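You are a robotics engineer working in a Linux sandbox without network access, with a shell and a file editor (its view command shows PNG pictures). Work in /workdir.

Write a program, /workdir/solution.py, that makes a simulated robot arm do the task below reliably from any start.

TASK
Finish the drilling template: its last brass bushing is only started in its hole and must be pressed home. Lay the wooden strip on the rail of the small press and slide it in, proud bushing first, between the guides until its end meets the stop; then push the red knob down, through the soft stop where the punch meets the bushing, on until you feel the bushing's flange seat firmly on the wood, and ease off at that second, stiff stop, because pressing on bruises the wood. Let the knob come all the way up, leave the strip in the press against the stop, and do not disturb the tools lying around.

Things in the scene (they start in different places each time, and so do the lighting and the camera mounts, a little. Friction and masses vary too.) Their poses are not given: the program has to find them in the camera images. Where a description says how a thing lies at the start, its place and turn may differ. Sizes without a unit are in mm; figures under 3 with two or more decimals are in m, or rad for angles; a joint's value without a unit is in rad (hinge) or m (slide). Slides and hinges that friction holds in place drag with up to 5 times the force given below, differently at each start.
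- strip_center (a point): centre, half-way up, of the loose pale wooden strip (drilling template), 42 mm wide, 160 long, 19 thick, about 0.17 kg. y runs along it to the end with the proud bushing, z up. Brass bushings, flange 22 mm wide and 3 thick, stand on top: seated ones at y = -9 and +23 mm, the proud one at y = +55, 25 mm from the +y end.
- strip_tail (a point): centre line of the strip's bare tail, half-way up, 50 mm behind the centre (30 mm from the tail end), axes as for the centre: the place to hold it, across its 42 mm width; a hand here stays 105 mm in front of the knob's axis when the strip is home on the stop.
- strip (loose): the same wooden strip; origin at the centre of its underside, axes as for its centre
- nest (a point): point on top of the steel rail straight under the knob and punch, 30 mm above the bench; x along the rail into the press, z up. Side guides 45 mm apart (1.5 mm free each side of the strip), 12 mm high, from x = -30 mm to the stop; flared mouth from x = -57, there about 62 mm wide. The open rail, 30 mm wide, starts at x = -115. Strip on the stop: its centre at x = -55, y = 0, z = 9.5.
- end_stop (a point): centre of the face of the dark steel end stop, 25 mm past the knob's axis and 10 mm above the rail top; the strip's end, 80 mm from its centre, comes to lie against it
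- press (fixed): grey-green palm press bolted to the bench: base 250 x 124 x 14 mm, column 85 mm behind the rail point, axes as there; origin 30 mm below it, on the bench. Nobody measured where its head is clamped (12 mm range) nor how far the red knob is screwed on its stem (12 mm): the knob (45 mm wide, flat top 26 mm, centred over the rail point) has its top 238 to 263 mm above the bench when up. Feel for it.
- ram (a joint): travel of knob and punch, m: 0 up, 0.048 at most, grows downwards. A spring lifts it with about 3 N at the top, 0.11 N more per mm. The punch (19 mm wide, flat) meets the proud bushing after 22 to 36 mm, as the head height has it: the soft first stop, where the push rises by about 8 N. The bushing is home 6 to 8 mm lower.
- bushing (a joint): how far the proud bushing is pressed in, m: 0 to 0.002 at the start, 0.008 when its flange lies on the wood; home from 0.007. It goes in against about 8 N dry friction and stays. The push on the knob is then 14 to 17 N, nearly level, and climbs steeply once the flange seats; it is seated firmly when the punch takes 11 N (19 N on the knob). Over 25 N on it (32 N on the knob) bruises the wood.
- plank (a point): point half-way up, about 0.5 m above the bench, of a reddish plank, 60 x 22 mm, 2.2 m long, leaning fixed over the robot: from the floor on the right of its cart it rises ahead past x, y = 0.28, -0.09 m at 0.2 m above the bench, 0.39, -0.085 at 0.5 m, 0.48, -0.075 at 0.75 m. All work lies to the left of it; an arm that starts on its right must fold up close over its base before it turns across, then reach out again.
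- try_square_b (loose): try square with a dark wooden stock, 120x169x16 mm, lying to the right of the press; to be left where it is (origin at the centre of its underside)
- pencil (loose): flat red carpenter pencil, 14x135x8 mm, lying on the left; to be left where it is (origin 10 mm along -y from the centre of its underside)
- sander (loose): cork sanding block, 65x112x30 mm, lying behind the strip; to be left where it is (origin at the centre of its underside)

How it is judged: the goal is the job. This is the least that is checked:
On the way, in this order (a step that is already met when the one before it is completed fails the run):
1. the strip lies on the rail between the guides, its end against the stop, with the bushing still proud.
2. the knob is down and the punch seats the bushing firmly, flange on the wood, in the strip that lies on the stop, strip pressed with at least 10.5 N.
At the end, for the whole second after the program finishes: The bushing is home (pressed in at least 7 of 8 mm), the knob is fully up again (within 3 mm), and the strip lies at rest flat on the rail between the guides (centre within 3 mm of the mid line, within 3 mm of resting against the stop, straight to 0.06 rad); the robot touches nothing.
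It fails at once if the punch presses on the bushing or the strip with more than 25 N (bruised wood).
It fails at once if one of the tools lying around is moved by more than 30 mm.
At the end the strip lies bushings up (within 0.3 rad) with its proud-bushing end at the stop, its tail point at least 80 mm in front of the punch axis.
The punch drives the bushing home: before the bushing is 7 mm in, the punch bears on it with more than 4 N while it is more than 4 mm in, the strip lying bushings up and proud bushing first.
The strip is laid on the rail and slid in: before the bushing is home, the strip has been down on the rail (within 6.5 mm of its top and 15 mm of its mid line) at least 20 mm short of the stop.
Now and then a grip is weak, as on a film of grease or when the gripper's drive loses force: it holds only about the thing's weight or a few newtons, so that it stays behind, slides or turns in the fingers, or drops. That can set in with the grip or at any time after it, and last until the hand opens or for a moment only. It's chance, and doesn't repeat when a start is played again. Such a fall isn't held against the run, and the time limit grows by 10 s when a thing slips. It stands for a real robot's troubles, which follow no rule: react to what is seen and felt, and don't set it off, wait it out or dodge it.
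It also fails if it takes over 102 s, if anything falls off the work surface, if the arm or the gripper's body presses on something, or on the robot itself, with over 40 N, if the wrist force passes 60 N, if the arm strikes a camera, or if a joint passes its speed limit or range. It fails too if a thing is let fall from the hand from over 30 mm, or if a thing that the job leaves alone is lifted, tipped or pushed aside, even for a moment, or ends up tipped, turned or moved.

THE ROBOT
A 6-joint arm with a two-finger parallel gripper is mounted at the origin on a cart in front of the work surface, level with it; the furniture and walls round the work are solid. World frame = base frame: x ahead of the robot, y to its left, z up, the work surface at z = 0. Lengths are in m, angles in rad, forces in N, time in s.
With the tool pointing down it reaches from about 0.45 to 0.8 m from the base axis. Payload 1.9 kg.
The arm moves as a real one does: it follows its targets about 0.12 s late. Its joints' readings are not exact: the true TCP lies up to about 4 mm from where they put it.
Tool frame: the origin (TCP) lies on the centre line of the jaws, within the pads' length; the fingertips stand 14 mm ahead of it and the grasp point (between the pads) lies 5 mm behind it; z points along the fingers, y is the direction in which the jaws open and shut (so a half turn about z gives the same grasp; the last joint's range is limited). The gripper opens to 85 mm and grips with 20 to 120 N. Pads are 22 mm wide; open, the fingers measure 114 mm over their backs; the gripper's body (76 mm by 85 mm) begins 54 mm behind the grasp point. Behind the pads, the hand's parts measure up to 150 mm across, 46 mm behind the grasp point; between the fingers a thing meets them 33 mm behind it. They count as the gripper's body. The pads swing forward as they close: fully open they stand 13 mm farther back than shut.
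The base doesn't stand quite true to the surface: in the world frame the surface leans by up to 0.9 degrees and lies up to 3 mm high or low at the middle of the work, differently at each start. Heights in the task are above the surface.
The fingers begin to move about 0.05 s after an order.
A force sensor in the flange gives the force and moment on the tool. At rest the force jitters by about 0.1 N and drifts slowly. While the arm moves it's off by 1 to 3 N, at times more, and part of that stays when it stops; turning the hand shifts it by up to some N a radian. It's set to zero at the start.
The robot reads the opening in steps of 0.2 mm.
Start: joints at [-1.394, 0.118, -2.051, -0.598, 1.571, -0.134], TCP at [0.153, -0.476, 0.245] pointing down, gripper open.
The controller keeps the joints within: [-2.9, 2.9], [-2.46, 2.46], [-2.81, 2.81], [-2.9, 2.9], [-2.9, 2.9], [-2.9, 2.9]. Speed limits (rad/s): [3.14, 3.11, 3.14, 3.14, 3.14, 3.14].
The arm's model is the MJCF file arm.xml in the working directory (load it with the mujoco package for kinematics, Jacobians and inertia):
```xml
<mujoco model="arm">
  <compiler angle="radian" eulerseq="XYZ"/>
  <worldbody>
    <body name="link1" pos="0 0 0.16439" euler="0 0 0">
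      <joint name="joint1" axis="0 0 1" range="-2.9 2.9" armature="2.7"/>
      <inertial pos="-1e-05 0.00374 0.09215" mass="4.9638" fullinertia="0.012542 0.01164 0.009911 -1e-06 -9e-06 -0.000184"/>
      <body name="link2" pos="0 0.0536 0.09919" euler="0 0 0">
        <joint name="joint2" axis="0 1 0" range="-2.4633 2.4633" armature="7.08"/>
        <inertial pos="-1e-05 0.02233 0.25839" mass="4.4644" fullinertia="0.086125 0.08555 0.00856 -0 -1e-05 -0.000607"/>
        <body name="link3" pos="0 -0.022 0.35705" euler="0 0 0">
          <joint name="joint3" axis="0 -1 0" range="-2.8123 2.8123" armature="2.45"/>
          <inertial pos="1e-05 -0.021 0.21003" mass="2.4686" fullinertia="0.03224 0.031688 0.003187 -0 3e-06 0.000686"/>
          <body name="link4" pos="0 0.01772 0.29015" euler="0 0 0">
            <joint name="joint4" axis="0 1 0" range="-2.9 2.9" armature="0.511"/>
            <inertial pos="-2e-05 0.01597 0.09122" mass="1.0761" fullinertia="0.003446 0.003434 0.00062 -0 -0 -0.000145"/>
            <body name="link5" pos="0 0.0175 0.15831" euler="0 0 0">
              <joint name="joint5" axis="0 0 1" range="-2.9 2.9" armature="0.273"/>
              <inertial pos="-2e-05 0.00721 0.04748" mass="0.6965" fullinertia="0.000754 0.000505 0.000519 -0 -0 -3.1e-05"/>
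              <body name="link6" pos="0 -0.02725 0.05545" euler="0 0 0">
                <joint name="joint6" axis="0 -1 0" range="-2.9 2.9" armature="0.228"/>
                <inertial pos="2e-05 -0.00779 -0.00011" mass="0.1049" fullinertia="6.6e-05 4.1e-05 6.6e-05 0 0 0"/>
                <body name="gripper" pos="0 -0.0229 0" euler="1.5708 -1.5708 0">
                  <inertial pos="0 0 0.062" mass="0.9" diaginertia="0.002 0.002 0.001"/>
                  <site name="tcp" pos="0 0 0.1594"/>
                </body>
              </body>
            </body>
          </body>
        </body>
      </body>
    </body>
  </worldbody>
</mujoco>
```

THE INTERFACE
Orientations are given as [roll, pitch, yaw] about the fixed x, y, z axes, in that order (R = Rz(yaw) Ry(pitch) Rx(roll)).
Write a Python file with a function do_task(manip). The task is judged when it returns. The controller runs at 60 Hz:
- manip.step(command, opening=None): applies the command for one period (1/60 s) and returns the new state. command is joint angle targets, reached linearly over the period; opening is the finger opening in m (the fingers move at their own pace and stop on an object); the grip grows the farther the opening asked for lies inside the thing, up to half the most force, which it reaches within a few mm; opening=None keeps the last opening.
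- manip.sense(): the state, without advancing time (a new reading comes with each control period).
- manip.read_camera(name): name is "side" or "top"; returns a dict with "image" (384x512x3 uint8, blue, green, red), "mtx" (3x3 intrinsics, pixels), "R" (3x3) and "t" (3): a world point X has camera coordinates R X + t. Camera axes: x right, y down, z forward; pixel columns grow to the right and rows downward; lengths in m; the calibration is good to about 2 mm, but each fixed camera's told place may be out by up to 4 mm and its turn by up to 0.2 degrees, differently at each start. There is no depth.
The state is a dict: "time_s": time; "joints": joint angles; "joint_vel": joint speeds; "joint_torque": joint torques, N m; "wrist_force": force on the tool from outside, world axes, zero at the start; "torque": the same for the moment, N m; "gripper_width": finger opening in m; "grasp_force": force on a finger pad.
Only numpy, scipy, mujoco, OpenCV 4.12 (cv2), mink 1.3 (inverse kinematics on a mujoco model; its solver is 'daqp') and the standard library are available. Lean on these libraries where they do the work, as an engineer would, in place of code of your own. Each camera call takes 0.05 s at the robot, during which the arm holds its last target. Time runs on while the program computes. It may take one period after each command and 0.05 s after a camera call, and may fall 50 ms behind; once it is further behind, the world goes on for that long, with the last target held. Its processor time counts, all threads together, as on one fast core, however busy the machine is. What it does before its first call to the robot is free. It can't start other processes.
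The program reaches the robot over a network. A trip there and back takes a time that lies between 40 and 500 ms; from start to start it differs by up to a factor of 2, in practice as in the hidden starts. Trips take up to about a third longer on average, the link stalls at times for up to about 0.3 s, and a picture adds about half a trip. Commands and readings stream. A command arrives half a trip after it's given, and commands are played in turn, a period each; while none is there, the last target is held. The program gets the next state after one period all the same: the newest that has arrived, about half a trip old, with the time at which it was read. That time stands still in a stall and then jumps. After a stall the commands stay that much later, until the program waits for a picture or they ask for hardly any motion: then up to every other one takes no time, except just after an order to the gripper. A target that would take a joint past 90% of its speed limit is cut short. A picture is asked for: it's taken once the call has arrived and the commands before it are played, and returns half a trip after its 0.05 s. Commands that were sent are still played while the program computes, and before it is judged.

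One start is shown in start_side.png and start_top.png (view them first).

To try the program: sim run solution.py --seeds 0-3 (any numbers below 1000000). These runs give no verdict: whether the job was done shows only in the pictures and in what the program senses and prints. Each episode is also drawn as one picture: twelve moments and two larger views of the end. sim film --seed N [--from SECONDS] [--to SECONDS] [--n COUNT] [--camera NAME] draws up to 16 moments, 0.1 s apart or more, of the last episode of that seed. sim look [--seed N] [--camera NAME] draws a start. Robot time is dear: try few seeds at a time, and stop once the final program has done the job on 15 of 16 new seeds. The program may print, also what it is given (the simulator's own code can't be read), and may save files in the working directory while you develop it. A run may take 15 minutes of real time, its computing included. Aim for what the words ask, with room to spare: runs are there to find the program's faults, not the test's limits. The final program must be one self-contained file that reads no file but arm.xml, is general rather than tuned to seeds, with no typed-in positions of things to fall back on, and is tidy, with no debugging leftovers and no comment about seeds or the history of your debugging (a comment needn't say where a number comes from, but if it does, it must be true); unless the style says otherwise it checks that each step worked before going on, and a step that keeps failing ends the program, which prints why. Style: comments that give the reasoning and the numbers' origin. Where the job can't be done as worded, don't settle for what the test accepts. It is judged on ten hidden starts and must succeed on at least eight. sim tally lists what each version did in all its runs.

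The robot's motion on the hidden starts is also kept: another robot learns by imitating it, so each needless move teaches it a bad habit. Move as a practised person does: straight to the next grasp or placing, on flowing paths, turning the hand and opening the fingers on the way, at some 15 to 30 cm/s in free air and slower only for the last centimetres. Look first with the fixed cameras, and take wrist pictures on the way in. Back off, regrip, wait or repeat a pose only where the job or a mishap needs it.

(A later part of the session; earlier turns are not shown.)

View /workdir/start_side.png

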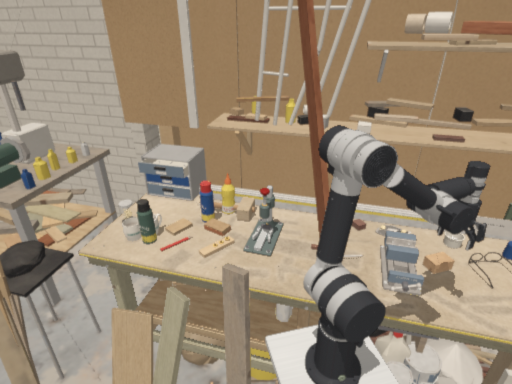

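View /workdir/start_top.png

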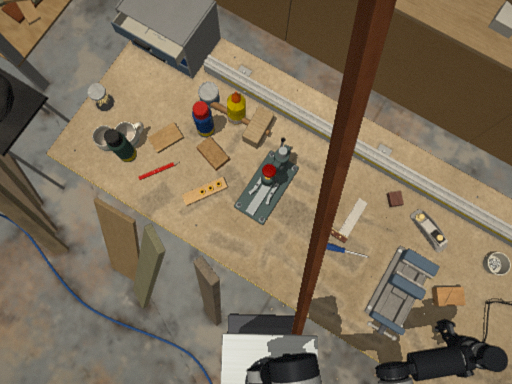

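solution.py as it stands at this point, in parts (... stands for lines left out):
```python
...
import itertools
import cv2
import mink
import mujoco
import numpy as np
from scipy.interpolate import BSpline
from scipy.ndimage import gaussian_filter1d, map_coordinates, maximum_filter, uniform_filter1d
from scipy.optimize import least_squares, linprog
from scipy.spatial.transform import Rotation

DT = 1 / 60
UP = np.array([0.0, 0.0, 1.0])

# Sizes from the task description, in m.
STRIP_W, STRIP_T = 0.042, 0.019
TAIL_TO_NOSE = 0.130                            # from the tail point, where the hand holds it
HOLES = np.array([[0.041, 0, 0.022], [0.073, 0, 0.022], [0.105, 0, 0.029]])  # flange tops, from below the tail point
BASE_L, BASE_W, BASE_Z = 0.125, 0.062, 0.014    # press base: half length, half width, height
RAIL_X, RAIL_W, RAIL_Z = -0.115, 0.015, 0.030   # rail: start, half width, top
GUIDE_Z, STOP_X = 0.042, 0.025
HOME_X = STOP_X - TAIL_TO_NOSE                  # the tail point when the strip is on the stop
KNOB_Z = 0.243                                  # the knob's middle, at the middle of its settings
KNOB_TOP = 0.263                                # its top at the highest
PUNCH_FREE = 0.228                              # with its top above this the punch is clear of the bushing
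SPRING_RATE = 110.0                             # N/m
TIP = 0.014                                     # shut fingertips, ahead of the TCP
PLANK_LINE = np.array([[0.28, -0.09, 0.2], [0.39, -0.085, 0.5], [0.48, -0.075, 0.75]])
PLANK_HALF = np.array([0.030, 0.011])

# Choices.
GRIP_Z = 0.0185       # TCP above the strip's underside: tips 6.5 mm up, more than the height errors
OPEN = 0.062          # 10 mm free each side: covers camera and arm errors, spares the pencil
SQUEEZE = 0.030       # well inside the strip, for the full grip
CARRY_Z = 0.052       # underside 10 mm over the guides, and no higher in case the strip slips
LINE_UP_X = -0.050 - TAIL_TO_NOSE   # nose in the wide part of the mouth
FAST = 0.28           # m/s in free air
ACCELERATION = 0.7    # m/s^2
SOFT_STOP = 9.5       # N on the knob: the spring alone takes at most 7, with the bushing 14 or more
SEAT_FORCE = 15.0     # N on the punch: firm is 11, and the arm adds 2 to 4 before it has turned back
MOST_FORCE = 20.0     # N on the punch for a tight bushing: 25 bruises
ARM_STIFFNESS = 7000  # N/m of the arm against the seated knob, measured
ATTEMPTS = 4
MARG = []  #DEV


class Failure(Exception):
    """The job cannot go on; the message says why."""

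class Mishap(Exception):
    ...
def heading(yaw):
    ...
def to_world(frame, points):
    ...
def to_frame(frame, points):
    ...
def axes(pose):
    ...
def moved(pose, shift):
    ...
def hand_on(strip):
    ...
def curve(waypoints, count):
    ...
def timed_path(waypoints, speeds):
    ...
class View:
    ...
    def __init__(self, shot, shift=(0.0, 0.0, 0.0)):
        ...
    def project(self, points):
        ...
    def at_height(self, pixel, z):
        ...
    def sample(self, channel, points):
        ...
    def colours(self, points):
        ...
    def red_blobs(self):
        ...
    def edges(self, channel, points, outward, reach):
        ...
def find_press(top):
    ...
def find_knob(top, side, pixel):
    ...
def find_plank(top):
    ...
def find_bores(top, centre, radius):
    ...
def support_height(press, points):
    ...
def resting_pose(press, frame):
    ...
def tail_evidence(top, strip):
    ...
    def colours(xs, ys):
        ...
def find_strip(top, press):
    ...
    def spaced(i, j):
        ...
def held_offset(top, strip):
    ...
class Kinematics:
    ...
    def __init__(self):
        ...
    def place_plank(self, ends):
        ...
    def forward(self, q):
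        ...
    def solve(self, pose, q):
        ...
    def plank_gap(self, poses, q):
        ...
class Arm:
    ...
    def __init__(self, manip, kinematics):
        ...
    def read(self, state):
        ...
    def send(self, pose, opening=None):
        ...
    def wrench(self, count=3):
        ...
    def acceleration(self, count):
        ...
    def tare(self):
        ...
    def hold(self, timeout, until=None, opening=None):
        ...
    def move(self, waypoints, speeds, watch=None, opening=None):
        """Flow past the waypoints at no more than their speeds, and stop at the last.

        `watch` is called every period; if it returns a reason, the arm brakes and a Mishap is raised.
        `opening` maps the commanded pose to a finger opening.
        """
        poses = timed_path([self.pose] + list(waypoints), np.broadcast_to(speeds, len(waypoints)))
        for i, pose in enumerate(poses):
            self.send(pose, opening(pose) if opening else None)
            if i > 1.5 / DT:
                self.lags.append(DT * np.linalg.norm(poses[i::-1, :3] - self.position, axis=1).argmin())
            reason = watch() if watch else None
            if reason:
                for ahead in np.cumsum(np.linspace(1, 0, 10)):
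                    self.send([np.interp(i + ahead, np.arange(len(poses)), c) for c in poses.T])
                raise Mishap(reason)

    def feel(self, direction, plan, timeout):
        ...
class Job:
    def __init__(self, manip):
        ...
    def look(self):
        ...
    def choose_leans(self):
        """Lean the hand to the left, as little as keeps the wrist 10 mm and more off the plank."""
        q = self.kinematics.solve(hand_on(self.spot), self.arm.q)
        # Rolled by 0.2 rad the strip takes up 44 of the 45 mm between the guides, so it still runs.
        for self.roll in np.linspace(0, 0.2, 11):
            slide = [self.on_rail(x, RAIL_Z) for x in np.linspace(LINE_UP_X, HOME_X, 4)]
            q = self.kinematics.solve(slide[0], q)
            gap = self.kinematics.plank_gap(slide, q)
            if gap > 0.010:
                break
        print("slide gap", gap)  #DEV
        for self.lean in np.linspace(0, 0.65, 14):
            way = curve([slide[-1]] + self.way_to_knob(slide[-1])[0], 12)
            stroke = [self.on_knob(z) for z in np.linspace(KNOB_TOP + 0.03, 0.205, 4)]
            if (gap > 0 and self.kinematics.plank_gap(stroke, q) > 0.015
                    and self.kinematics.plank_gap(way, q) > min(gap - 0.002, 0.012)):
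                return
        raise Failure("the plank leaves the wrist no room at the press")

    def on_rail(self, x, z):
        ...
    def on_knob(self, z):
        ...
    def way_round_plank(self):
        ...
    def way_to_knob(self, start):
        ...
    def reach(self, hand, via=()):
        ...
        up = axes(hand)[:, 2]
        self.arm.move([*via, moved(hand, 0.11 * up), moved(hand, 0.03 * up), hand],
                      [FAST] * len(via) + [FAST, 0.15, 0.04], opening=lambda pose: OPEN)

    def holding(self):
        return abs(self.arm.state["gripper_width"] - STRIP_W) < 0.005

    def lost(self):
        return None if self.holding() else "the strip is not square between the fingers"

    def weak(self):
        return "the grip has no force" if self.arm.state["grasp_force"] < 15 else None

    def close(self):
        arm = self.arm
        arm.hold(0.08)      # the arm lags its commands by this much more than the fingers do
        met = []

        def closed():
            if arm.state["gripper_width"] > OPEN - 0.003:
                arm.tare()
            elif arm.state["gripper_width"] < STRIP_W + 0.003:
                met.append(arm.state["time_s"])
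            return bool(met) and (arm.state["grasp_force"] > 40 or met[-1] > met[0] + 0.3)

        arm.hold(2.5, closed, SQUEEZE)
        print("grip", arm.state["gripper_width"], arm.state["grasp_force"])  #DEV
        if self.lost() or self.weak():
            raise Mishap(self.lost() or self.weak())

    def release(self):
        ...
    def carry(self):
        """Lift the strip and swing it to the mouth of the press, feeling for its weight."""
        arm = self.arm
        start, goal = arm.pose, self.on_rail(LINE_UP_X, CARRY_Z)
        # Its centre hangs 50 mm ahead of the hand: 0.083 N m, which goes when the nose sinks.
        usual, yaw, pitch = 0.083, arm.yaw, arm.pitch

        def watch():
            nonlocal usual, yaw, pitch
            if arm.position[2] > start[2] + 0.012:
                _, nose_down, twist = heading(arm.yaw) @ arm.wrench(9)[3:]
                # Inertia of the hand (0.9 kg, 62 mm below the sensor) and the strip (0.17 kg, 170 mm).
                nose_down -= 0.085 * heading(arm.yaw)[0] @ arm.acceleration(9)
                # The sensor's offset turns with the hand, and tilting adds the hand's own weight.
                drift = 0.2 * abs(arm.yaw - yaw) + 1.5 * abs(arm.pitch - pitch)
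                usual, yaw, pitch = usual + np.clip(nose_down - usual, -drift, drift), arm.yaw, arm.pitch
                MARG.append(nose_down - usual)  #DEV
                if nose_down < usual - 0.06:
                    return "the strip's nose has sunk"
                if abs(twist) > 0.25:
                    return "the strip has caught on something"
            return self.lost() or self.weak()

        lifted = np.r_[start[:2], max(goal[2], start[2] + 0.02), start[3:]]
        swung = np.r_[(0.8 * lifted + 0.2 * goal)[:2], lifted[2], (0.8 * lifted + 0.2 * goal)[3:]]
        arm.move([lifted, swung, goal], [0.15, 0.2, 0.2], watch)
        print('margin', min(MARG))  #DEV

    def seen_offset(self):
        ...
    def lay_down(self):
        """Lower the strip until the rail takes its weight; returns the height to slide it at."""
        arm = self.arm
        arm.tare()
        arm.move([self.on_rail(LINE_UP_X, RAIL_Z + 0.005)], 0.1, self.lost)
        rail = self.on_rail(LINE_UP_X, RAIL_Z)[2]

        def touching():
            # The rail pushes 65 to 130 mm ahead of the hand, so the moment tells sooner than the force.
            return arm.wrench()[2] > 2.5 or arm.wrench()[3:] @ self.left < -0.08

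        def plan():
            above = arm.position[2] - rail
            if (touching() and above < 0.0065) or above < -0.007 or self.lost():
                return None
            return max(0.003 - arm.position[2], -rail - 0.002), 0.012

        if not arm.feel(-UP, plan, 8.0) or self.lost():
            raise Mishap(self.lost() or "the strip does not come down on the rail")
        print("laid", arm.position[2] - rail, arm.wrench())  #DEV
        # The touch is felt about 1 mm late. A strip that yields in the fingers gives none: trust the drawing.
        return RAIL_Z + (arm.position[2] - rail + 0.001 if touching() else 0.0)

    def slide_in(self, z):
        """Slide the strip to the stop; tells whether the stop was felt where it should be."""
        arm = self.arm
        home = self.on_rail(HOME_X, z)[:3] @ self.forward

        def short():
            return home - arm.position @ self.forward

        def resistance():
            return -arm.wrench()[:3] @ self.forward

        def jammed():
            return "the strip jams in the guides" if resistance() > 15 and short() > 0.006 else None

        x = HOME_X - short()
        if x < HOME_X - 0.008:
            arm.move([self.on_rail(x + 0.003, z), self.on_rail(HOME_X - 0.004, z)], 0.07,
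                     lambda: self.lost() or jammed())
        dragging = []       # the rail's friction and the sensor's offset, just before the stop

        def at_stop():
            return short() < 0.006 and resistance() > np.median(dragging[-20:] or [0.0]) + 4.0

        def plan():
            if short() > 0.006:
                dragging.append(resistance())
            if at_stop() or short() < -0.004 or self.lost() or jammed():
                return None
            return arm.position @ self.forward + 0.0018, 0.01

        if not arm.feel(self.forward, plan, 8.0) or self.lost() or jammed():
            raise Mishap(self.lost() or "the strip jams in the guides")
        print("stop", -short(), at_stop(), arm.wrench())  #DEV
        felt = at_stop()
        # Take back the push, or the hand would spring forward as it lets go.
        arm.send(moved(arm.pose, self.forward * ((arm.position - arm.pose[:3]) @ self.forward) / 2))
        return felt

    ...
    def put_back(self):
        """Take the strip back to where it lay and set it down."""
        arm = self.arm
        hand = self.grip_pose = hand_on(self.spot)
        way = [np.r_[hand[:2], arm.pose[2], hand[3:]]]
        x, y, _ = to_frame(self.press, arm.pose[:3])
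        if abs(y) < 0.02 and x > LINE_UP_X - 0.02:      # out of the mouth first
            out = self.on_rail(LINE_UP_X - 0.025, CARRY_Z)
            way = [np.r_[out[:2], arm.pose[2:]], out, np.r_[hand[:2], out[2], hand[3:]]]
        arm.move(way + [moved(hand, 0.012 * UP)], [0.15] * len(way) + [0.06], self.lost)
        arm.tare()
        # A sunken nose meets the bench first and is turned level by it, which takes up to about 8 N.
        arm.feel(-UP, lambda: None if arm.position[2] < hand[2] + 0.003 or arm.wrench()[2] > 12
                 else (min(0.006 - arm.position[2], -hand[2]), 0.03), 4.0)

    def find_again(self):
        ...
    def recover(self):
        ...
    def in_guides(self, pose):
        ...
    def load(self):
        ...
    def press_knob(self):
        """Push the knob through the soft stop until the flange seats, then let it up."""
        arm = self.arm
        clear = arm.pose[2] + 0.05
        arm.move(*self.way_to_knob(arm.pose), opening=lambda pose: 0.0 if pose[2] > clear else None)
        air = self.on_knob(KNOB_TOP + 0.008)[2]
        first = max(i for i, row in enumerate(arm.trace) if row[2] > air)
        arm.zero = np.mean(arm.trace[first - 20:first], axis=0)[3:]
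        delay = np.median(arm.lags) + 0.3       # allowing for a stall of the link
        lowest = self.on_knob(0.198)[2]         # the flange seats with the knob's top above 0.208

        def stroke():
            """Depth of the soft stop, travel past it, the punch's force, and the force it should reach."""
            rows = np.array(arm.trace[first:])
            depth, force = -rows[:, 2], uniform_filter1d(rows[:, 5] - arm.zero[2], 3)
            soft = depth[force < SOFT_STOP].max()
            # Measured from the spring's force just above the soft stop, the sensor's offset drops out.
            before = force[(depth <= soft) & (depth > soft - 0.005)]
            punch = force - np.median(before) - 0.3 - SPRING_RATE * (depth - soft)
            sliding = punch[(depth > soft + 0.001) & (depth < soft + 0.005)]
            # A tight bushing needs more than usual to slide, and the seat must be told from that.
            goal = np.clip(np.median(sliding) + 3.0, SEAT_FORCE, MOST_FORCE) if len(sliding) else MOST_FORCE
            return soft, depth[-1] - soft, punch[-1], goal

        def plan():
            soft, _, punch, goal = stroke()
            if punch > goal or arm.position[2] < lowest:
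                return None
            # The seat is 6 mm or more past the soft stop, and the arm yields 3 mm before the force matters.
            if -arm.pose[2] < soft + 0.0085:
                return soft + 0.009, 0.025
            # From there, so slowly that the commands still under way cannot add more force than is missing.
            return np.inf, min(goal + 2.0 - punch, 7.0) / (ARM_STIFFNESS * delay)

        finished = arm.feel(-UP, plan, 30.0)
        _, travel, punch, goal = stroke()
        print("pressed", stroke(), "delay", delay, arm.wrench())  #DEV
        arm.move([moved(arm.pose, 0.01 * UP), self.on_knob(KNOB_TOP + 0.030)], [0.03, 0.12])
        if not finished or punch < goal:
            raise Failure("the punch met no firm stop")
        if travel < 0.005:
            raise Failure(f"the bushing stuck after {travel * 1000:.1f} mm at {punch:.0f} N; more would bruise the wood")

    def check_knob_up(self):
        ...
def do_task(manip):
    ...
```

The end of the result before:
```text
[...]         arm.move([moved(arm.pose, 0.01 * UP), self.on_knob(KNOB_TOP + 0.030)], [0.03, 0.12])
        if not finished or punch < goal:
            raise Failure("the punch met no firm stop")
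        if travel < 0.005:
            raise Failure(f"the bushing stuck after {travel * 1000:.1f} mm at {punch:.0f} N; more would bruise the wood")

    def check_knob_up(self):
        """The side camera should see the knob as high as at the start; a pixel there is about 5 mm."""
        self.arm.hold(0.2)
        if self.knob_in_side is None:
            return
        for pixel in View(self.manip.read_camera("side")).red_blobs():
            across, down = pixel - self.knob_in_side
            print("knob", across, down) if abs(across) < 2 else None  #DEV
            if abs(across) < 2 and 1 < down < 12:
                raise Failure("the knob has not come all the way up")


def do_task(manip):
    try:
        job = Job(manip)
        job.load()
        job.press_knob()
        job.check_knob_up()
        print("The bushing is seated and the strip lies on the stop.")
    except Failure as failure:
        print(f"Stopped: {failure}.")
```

```bash
cd /workdir; python3 - <<'E'
s=open('solution.py').read()
def rep(a,b):
    global s
    assert s.count(a)==1,a
    s=s.replace(a,b)
s=''.join(l for l in s.splitlines(True) if '#DEV' not in l)
rep('''        clear = arm.pose[2] + 0.05
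        arm.move(*self.way_to_knob(arm.pose), opening=lambda pose: 0.0 if pose[2] > clear else None)
''','''        # The fingers shut on the way, once they are well above the strip.
        arm.move(*self.way_to_knob(arm.pose), opening=lambda pose: 0.0 if pose[2] > 0.1 else None)
''')
rep('''        x = HOME_X - short()
''','''        dragging = [resistance()]       # the rail's friction and the sensor's offset, short of the stop
        x = HOME_X - short()
''')
rep('''        dragging = []       # the rail's friction and the sensor's offset, just before the stop
''','')
rep("dragging[-20:] or [0.0]","dragging[-20:]")
rep('''        # The touch is felt about 1 mm late. A strip that yields in the fingers gives none: trust the drawing.
        return RAIL_Z + (arm.position[2] - rail + 0.001 if touching() else 0.0)
''','''        if not touching():      # it has yielded in the fingers: go by the rail's given height
            return RAIL_Z
        # The touch is felt about 1 mm late. One much too early is a sunken nose, which sliding lower levels.
        return RAIL_Z + min(arm.position[2] - rail + 0.001, 0.0035)
''')
rep("force - np.median(before) - 0.3 - SPRING_RATE * (depth - soft)","force - np.median(before) - SPRING_RATE * (depth - soft + 0.0025)")
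rep("tips 6.5 mm up, more than the height errors","tips about 6 mm up, to allow for the height errors")
rep("which takes up to about 8 N.","against the pads' friction.")
rep("ATTEMPTS = 4","ATTEMPTS = 5")
rep('''        felt = at_stop()
''','''        felt = at_stop()
        if felt:
            print(f"Stop felt {-short() * 1000:+.1f} mm from where it was expected.")
''')
rep('''more would bruise the wood")
''','''more would bruise the wood")
        print(f"Flange seated {travel * 1000:.1f} mm past the soft stop, with {punch:.1f} N on the punch.")
''')
rep('''        arm.move([moved(arm.pose, 0.01 * UP), self.on_knob''','''        arm.move([moved(arm.pose, 0.01 * UP), self.on_knob''')
rep('''        swung = np.r_[(0.8 * lifted + 0.2 * goal)[:2], lifted[2], (0.8 * lifted + 0.2 * goal)[3:]]
''','''        swung = 0.8 * lifted + 0.2 * goal       # at full height before it nears the guides
        swung[2] = lifted[2]
''')
rep('''    def close(self):
''','''    def close(self):
        """Grip the strip, taring the sensor while the fingers are still free."""
''')
rep('''    def lost(self):
''','''    def lost(self):
        """The reason, if the strip has left the fingers or turned in them."""
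''')
rep('''Lean the hand to the left, as little as keeps the wrist 10 mm and more off the plank."""''','''Lean the hand left, for sliding and for pressing, as little as keeps the wrist off the plank."""''')
rep('''            if i > 1.5 / DT:
''','''            if i > 1.5 / DT:            # well under way: which earlier command does the reading match?
''')
rep('''            return max(0.003 - arm.position[2]''','''            # Leading by 3 mm, the arm can press with about 20 N at most.
            return max(0.003 - arm.position[2]''')
rep('''HOLES = np.array([[0.041, 0, 0.022], [0.073, 0, 0.022], [0.105, 0, 0.029]])  # flange tops, from below the tail point
''','''# The flanges' tops, from the underside below the tail point; the last is the proud one.
HOLES = np.array([[0.041, 0, 0.022], [0.073, 0, 0.022], [0.105, 0, 0.029]])
''')
rep('''PLANK_LINE = np.array''','''# The fixed plank's axis, which the top picture refines, and half its section.
PLANK_LINE = np.array''')
open('solution.py','w').write(s)
E
grep -n "DEV\|MARG\|seed" solution.py; awk 'length>120' solution.py; python3 -m pyflakes solution.py 2>/dev/null; sim run solution.py --seeds 200-207 | sed 's/(forces.*limit)//' | grep -v "printed:"
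```

```text
            raise Failure(f"the bushing stuck after {travel * 1000:.1f} mm at {punch:.0f} N; more would bruise the wood")
seed 200: ran (22.37 s, 0.12 s of it while the program computed)
  peaks : {'wrist_N': 28.36, 'joint_speed': 0.43}
    Stop felt -3.3 mm from where it was expected.
    Flange seated 7.6 mm past the soft stop, with 15.1 N on the punch.
    The bushing is seated and the strip lies on the stop.
seed 201: ran (21.73 s, 0.08 s of it while the program computed)
  peaks : {'wrist_N': 29.66, 'joint_speed': 0.42}
    Stop felt -1.8 mm from where it was expected.
    Flange seated 8.0 mm past the soft stop, with 15.3 N on the punch.
    The bushing is seated and the strip lies on the stop.
seed 202: ran (20.88 s, 0.07 s of it while the program computed)
  peaks : {'wrist_N': 29.03, 'joint_speed': 0.42}
    Stop felt -1.6 mm from where it was expected.
    Flange seated 7.1 mm past the soft stop, with 15.1 N on the punch.
    The bushing is seated and the strip lies on the stop.
seed 203: ran (21.99 s, 0.11 s of it while the program computed)
  peaks : {'wrist_N': 29.27, 'joint_speed': 0.46}
    Stop felt -3.4 mm from where it was expected.
    Flange seated 7.0 mm past the soft stop, with 15.0 N on the punch.
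    The bushing is seated and the strip lies on the stop.
seed 204: ran (20.87 s, 0.05 s of it while the program computed)
  peaks : {'wrist_N': 29.42, 'joint_speed': 0.45}
    Stop felt -2.2 mm from where it was expected.
    Flange seated 8.2 mm past the soft stop, with 15.5 N on the punch.
    The bushing is seated and the strip lies on the stop.
seed 205: ran (21.81 s, 0.07 s of it while the program computed)
  peaks : {'wrist_N': 29.77, 'joint_speed': 0.42}
    Stop felt -1.6 mm from where it was expected.
    Flange seated 7.7 mm past the soft stop, with 15.4 N on the punch.
    The bushing is seated and the strip lies on the stop.
seed 206: ran (20.55 s, 0.09 s of it while the program computed)
  peaks : {'wrist_N': 30.53, 'joint_speed': 0.42}
    Stop felt -1.3 mm from where it was expected.
    Flange seated 6.9 mm past the soft stop, with 15.5 N on the punch.
    The bushing is seated and the strip lies on the stop.
seed 207: ran (20.61 s, 0.05 s of it while the program computed)
  peaks : {'wrist_N': 32.48, 'joint_speed': 0.42}
    Stop felt -0.6 mm from where it was expected.
    Flange seated 7.8 mm past the soft stop, with 15.6 N on the punch.
    The bushing is seated and the strip lies on the stop.
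seed 200 drawn, picture: /workdir/pics/film_50_200.png
seed 201 drawn, picture: /workdir/pics/film_50_201.png
seed 202 drawn, picture: /workdir/pics/film_50_202.png
seed 203 drawn, picture: /workdir/pics/film_50_203.png
seed 204 drawn, picture: /workdir/pics/film_50_204.png
seed 205 drawn, picture: /workdir/pics/film_50_205.png
seed 206 drawn, picture: /workdir/pics/film_50_206.png
seed 207 drawn, picture: /workdir/pics/film_50_207.png
8 run
```

```bash
cd /workdir; sim run solution.py --seeds 208-215 | sed 's/(forces.*limit)//' | grep -v "printed:"; sim tally | tail -8
```

View /workdir/pics/film_50_203.png

```text
seed 208: ran (22.02 s, 0.07 s of it while the program computed)
  peaks : {'wrist_N': 32.84, 'joint_speed': 0.42}
    Stop felt -1.5 mm from where it was expected.
    Flange seated 8.6 mm past the soft stop, with 15.1 N on the punch.
    The bushing is seated and the strip lies on the stop.
seed 209: ran (21.14 s, 0.17 s of it while the program computed)
  peaks : {'wrist_N': 31.95, 'joint_speed': 0.42}
    Stop felt -0.9 mm from where it was expected.
    Flange seated 8.4 mm past the soft stop, with 15.0 N on the punch.
    The bushing is seated and the strip lies on the stop.
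seed 210: ran (20.98 s, 0.08 s of it while the program computed)
  peaks : {'wrist_N': 30.83, 'joint_speed': 0.42}
    Stop felt -2.6 mm from where it was expected.
    Flange seated 6.9 mm past the soft stop, with 15.7 N on the punch.
    The bushing is seated and the strip lies on the stop.
seed 211: ran (29.73 s, 0.07 s of it while the program computed)
  peaks : {'wrist_N': 31.3, 'joint_speed': 0.43}
    Mishap: the grip has no force.
    On the way back: the strip is not square between the fingers.
    Stop felt -1.0 mm from where it was expected.
    Flange seated 7.6 mm past the soft stop, with 15.4 N on the punch.
    The bushing is seated and the strip lies on the stop.
seed 212: ran (21.83 s, 0.07 s of it while the program computed)
  peaks : {'wrist_N': 34.42, 'joint_speed': 0.41}
    Stop felt -1.9 mm from where it was expected.
    Flange seated 7.6 mm past the soft stop, with 15.0 N on the punch.
    The bushing is seated and the strip lies on the stop.
seed 213: ran (21.32 s, 0.08 s of it while the program computed)
  peaks : {'wrist_N': 30.06, 'joint_speed': 0.42}
    Stop felt -0.8 mm from where it was expected.
    Flange seated 8.1 mm past the soft stop, with 15.3 N on the punch.
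    The bushing is seated and the strip lies on the stop.
seed 214: ran (21.64 s, 0.13 s of it while the program computed)
  peaks : {'wrist_N': 30.05, 'joint_speed': 0.43}
    Stop felt -1.5 mm from where it was expected.
    Flange seated 6.8 mm past the soft stop, with 15.1 N on the punch.
    The bushing is seated and the strip lies on the stop.
seed 215: ran (21.98 s, 0.1 s of it while the program computed)
  peaks : {'wrist_N': 31.92, 'joint_speed': 0.44}
    Stop felt +0.4 mm from where it was expected.
    Flange seated 8.5 mm past the soft stop, with 15.4 N on the punch.
    The bushing is seated and the strip lies on the stop.
seed 208 drawn, picture: /workdir/pics/film_58_208.png
seed 209 drawn, picture: /workdir/pics/film_58_209.png
seed 210 drawn, picture: /workdir/pics/film_58_210.png
seed 211 drawn, picture: /workdir/pics/film_58_211.png
seed 212 drawn, picture: /workdir/pics/film_58_212.png
seed 213 drawn, picture: /workdir/pics/film_58_213.png
seed 214 drawn, picture: /workdir/pics/film_58_214.png
seed 215 drawn, picture: /workdir/pics/film_58_215.png
8 run
version 8, dev11.py: 1 runs, on seeds 11; peak wrist force 28 N, highest fall 5 mm, largest shift of a thing to be left alone 0 mm
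version 9, dev12.py: 1 runs, on seeds 12; peak wrist force 32 N, highest fall 9 mm, largest shift of a thing to be left alone 0 mm
version 10, dev13.py: 1 runs, on seeds 13; peak wrist force 32 N, highest fall 0 mm, largest shift of a thing to be left alone 0 mm
version 11, dev14.py: 1 runs, on seeds 14; peak wrist force 29 N, highest fall 0 mm, largest shift of a thing to be left alone 0 mm
version 12, dev15.py: 1 runs, on seeds 15; peak wrist force 32 N, highest fall 2 mm, largest shift of a thing to be left alone 0 mm
version 13, dev16.py: 1 runs, on seeds 16; peak wrist force 30 N, highest fall 0 mm, largest shift of a thing to be left alone 0 mm
version 14, dev.py: 8 runs, on seeds 100-107; peak wrist force 32 N, highest fall 1 mm, largest shift of a thing to be left alone 0 mm
version 15, solution.py as it stands: 16 runs, on seeds 200-215; peak wrist force 34 N, highest fall 2 mm, largest shift of a thing to be left alone 0 mm
```

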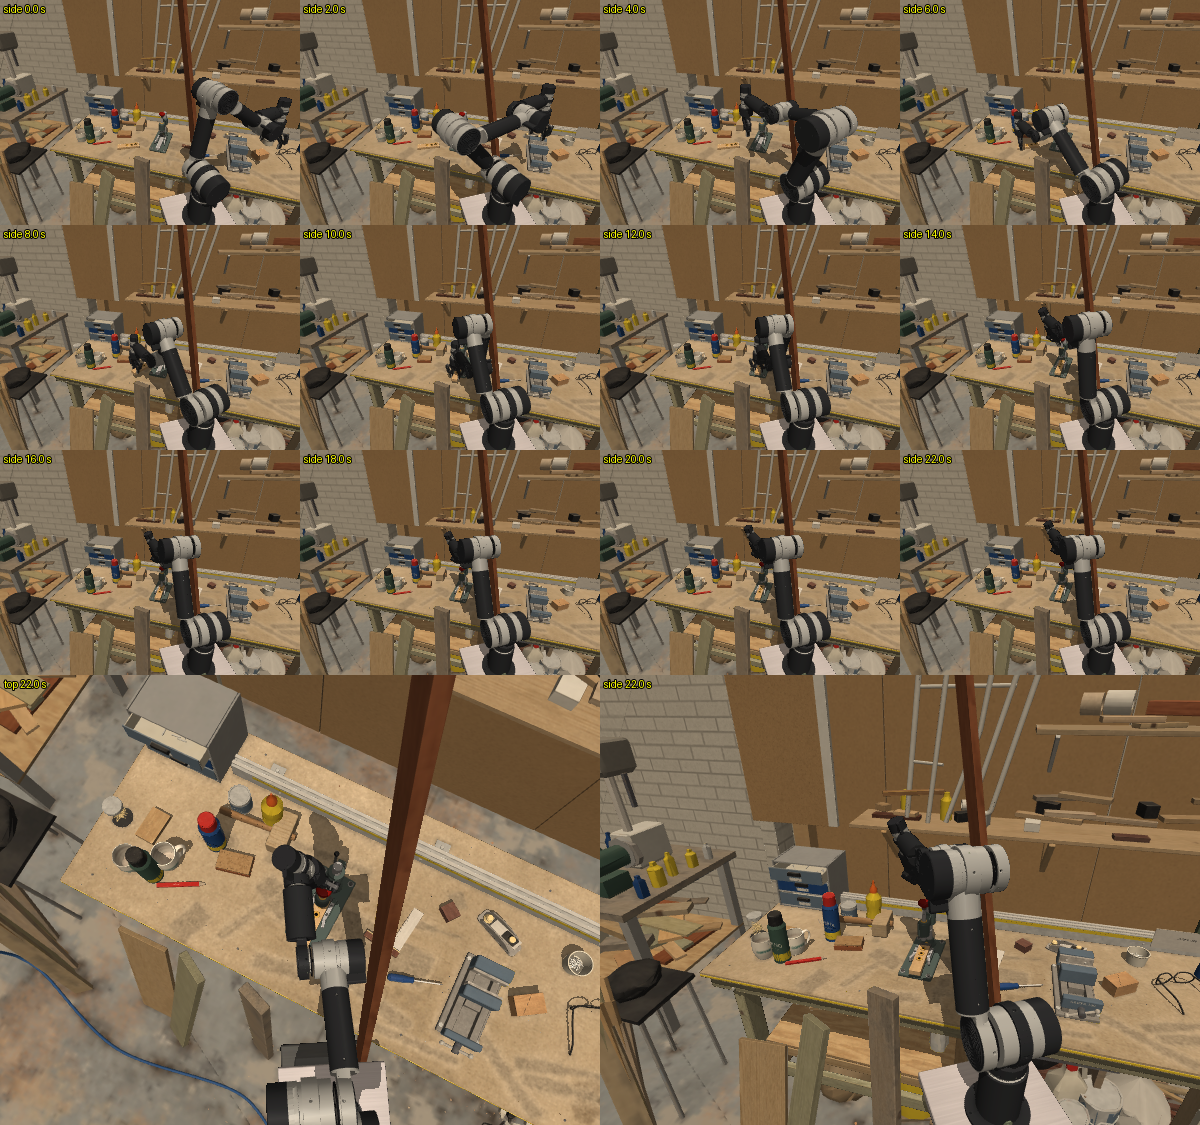

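```bash
cd /workdir; sim film --seed 211 --from 5.5 --to 16 --n 16 --camera side; python3 - <<'E'
import cv2,glob,numpy as np
o=[]
for f in sorted(glob.glob('pics/film_5[08]_2*.png')):
    i=cv2.imread(f)[675+170:675+330,600+240:600+400];i=cv2.resize(i,None,fx=2.8,fy=2.8,interpolation=cv2.INTER_CUBIC);cv2.putText(i,f[-7:-4],(5,25),0,.8,(0,255,255),2);o.append(i)
cv2.imwrite('a.png',np.vstack([np.hstack(o[k:k+4]) for k in range(0,16,4)]))
E
cp $(ls -t pics/part_*211* | head -1) b.png
```

View /workdir/a.png

View /workdir/b.png

```text
picture: /workdir/pics/part_1_211.png
```

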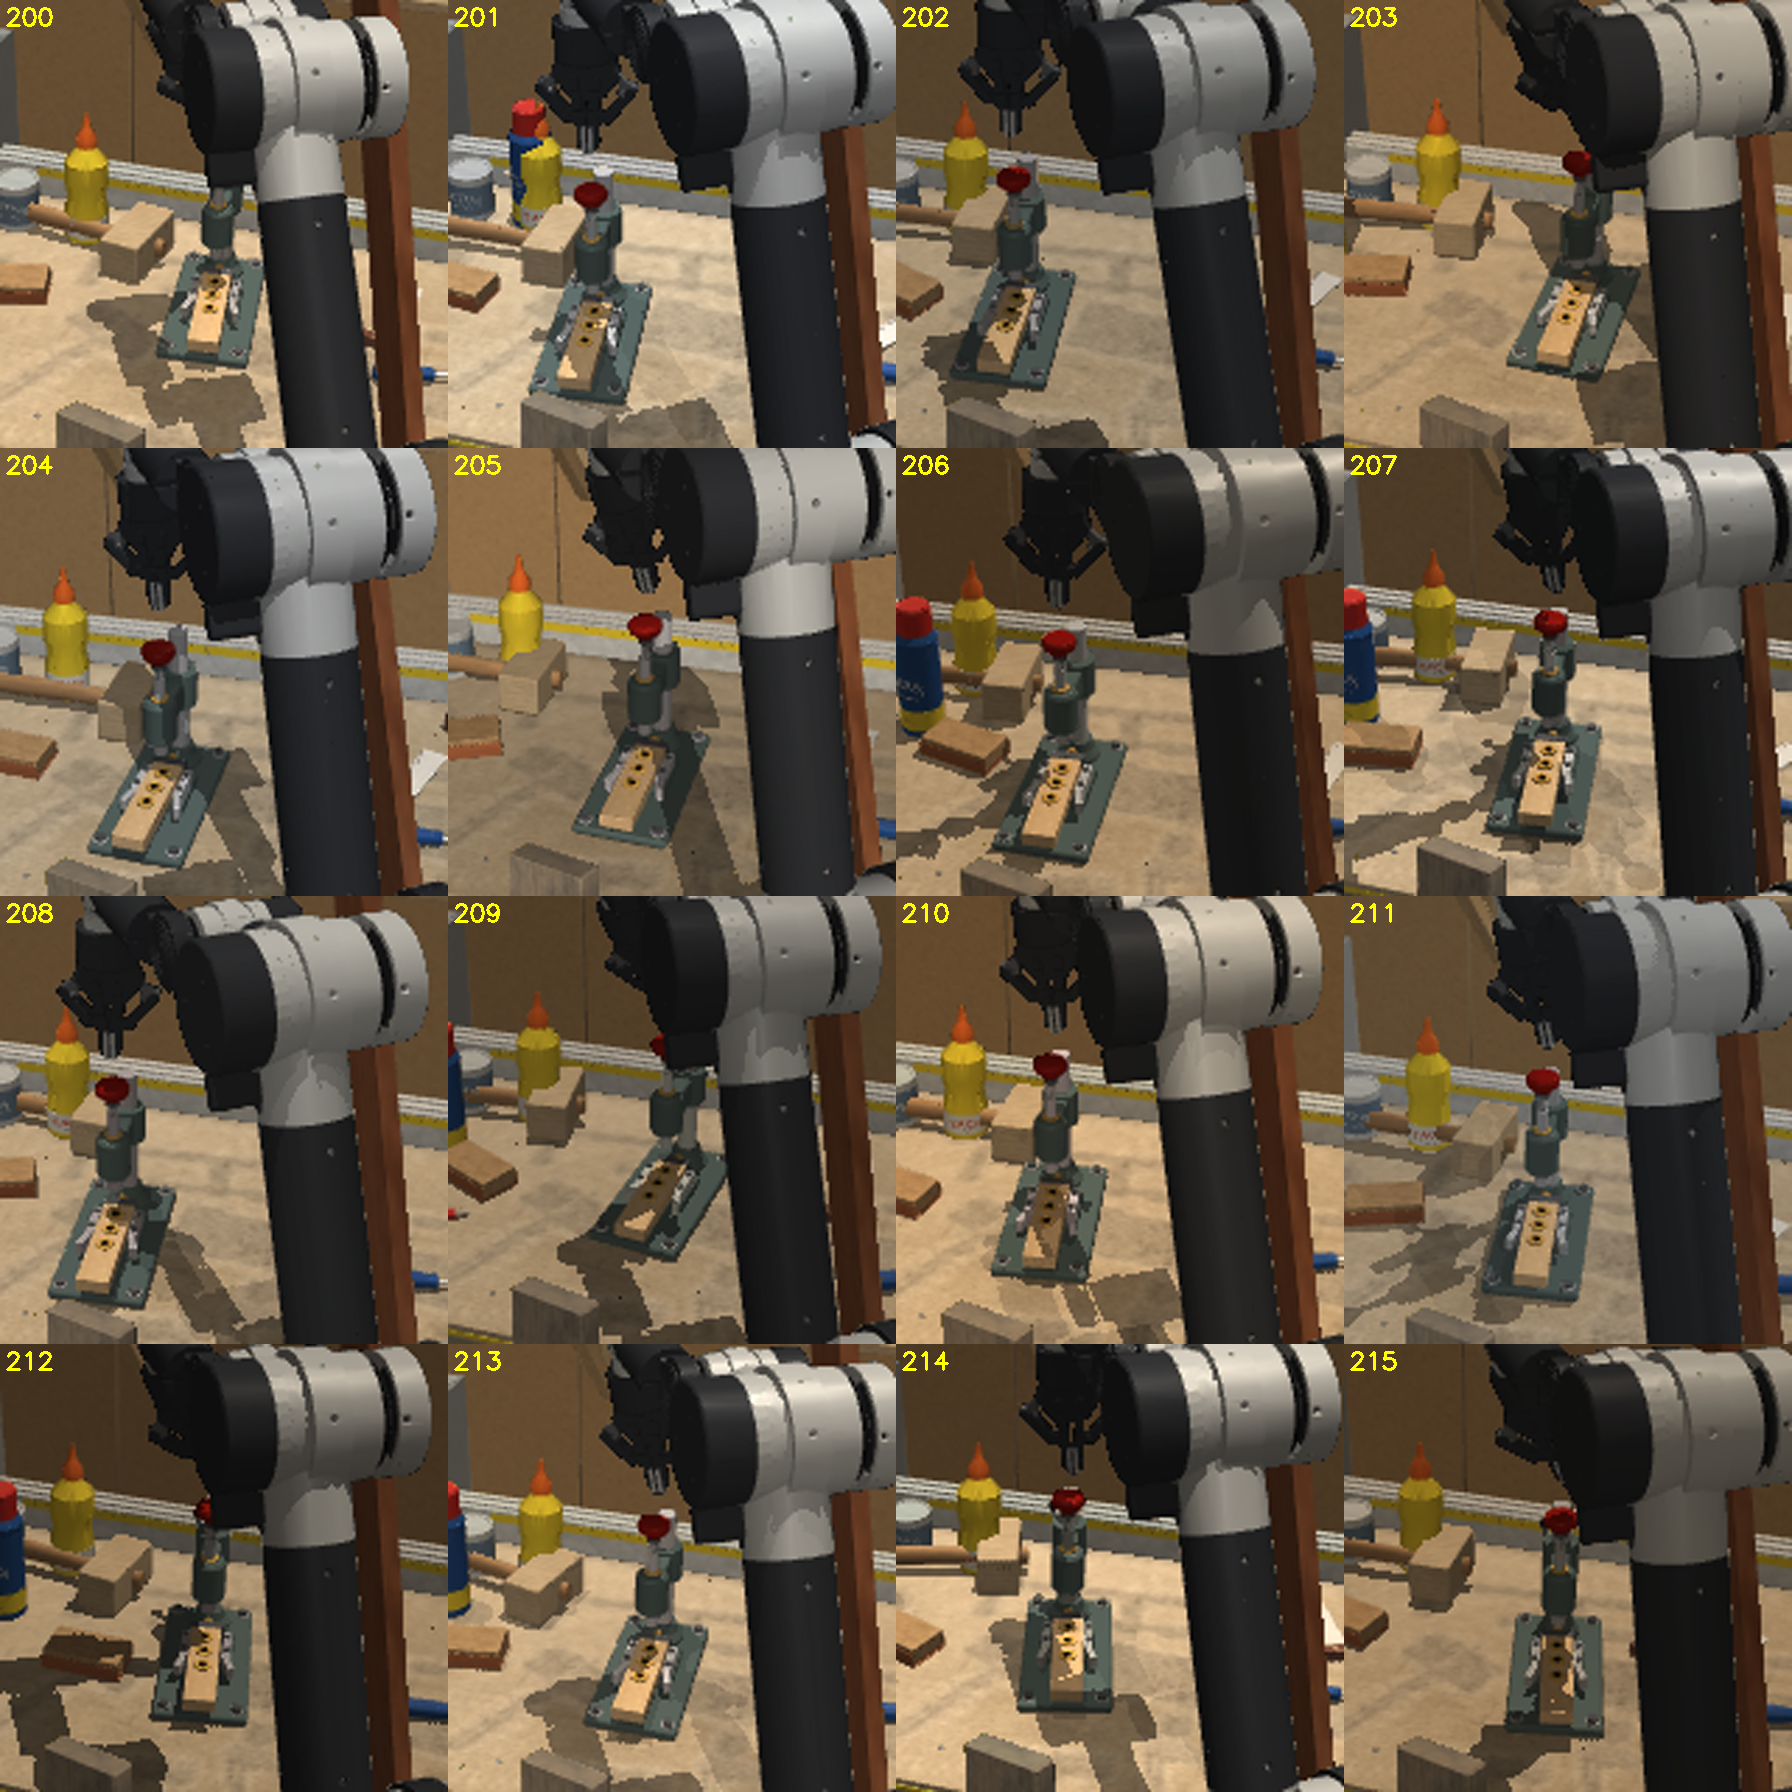

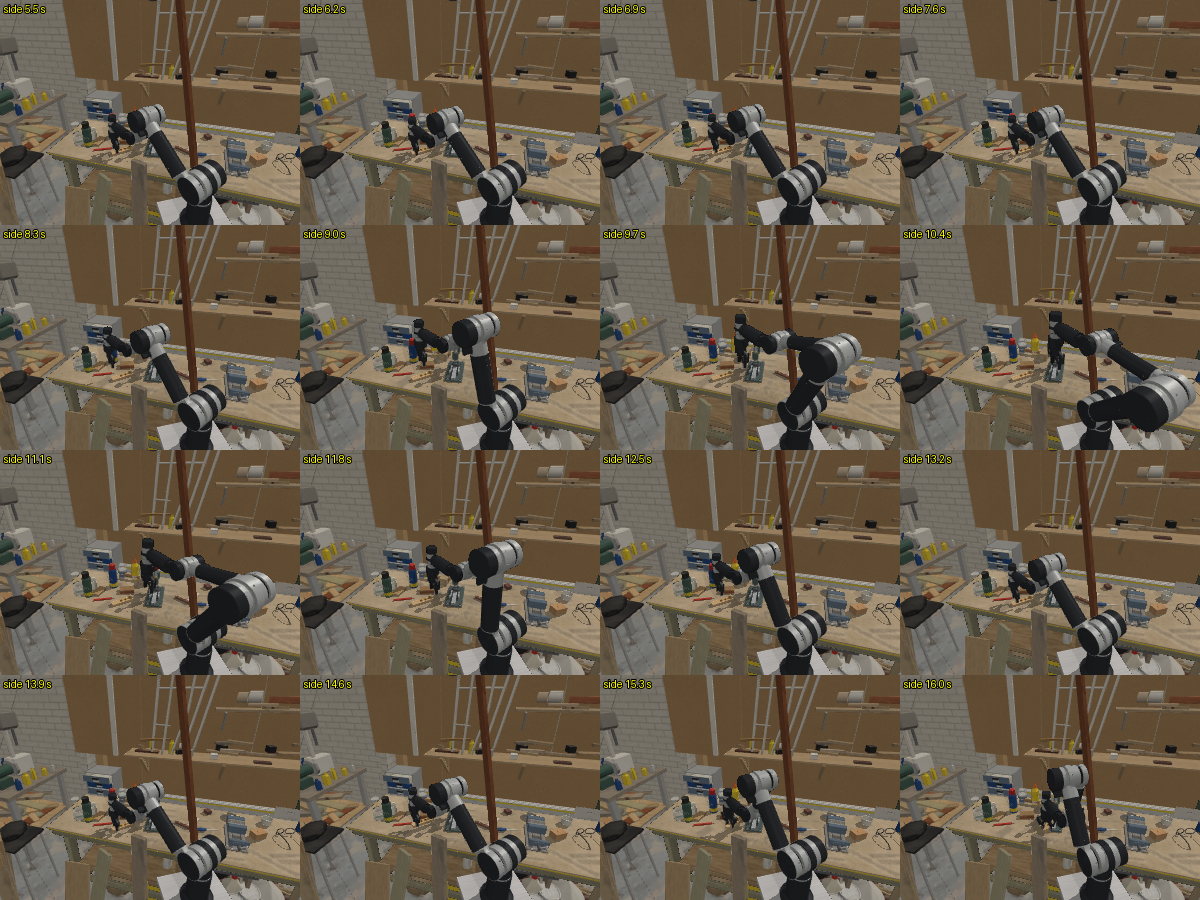

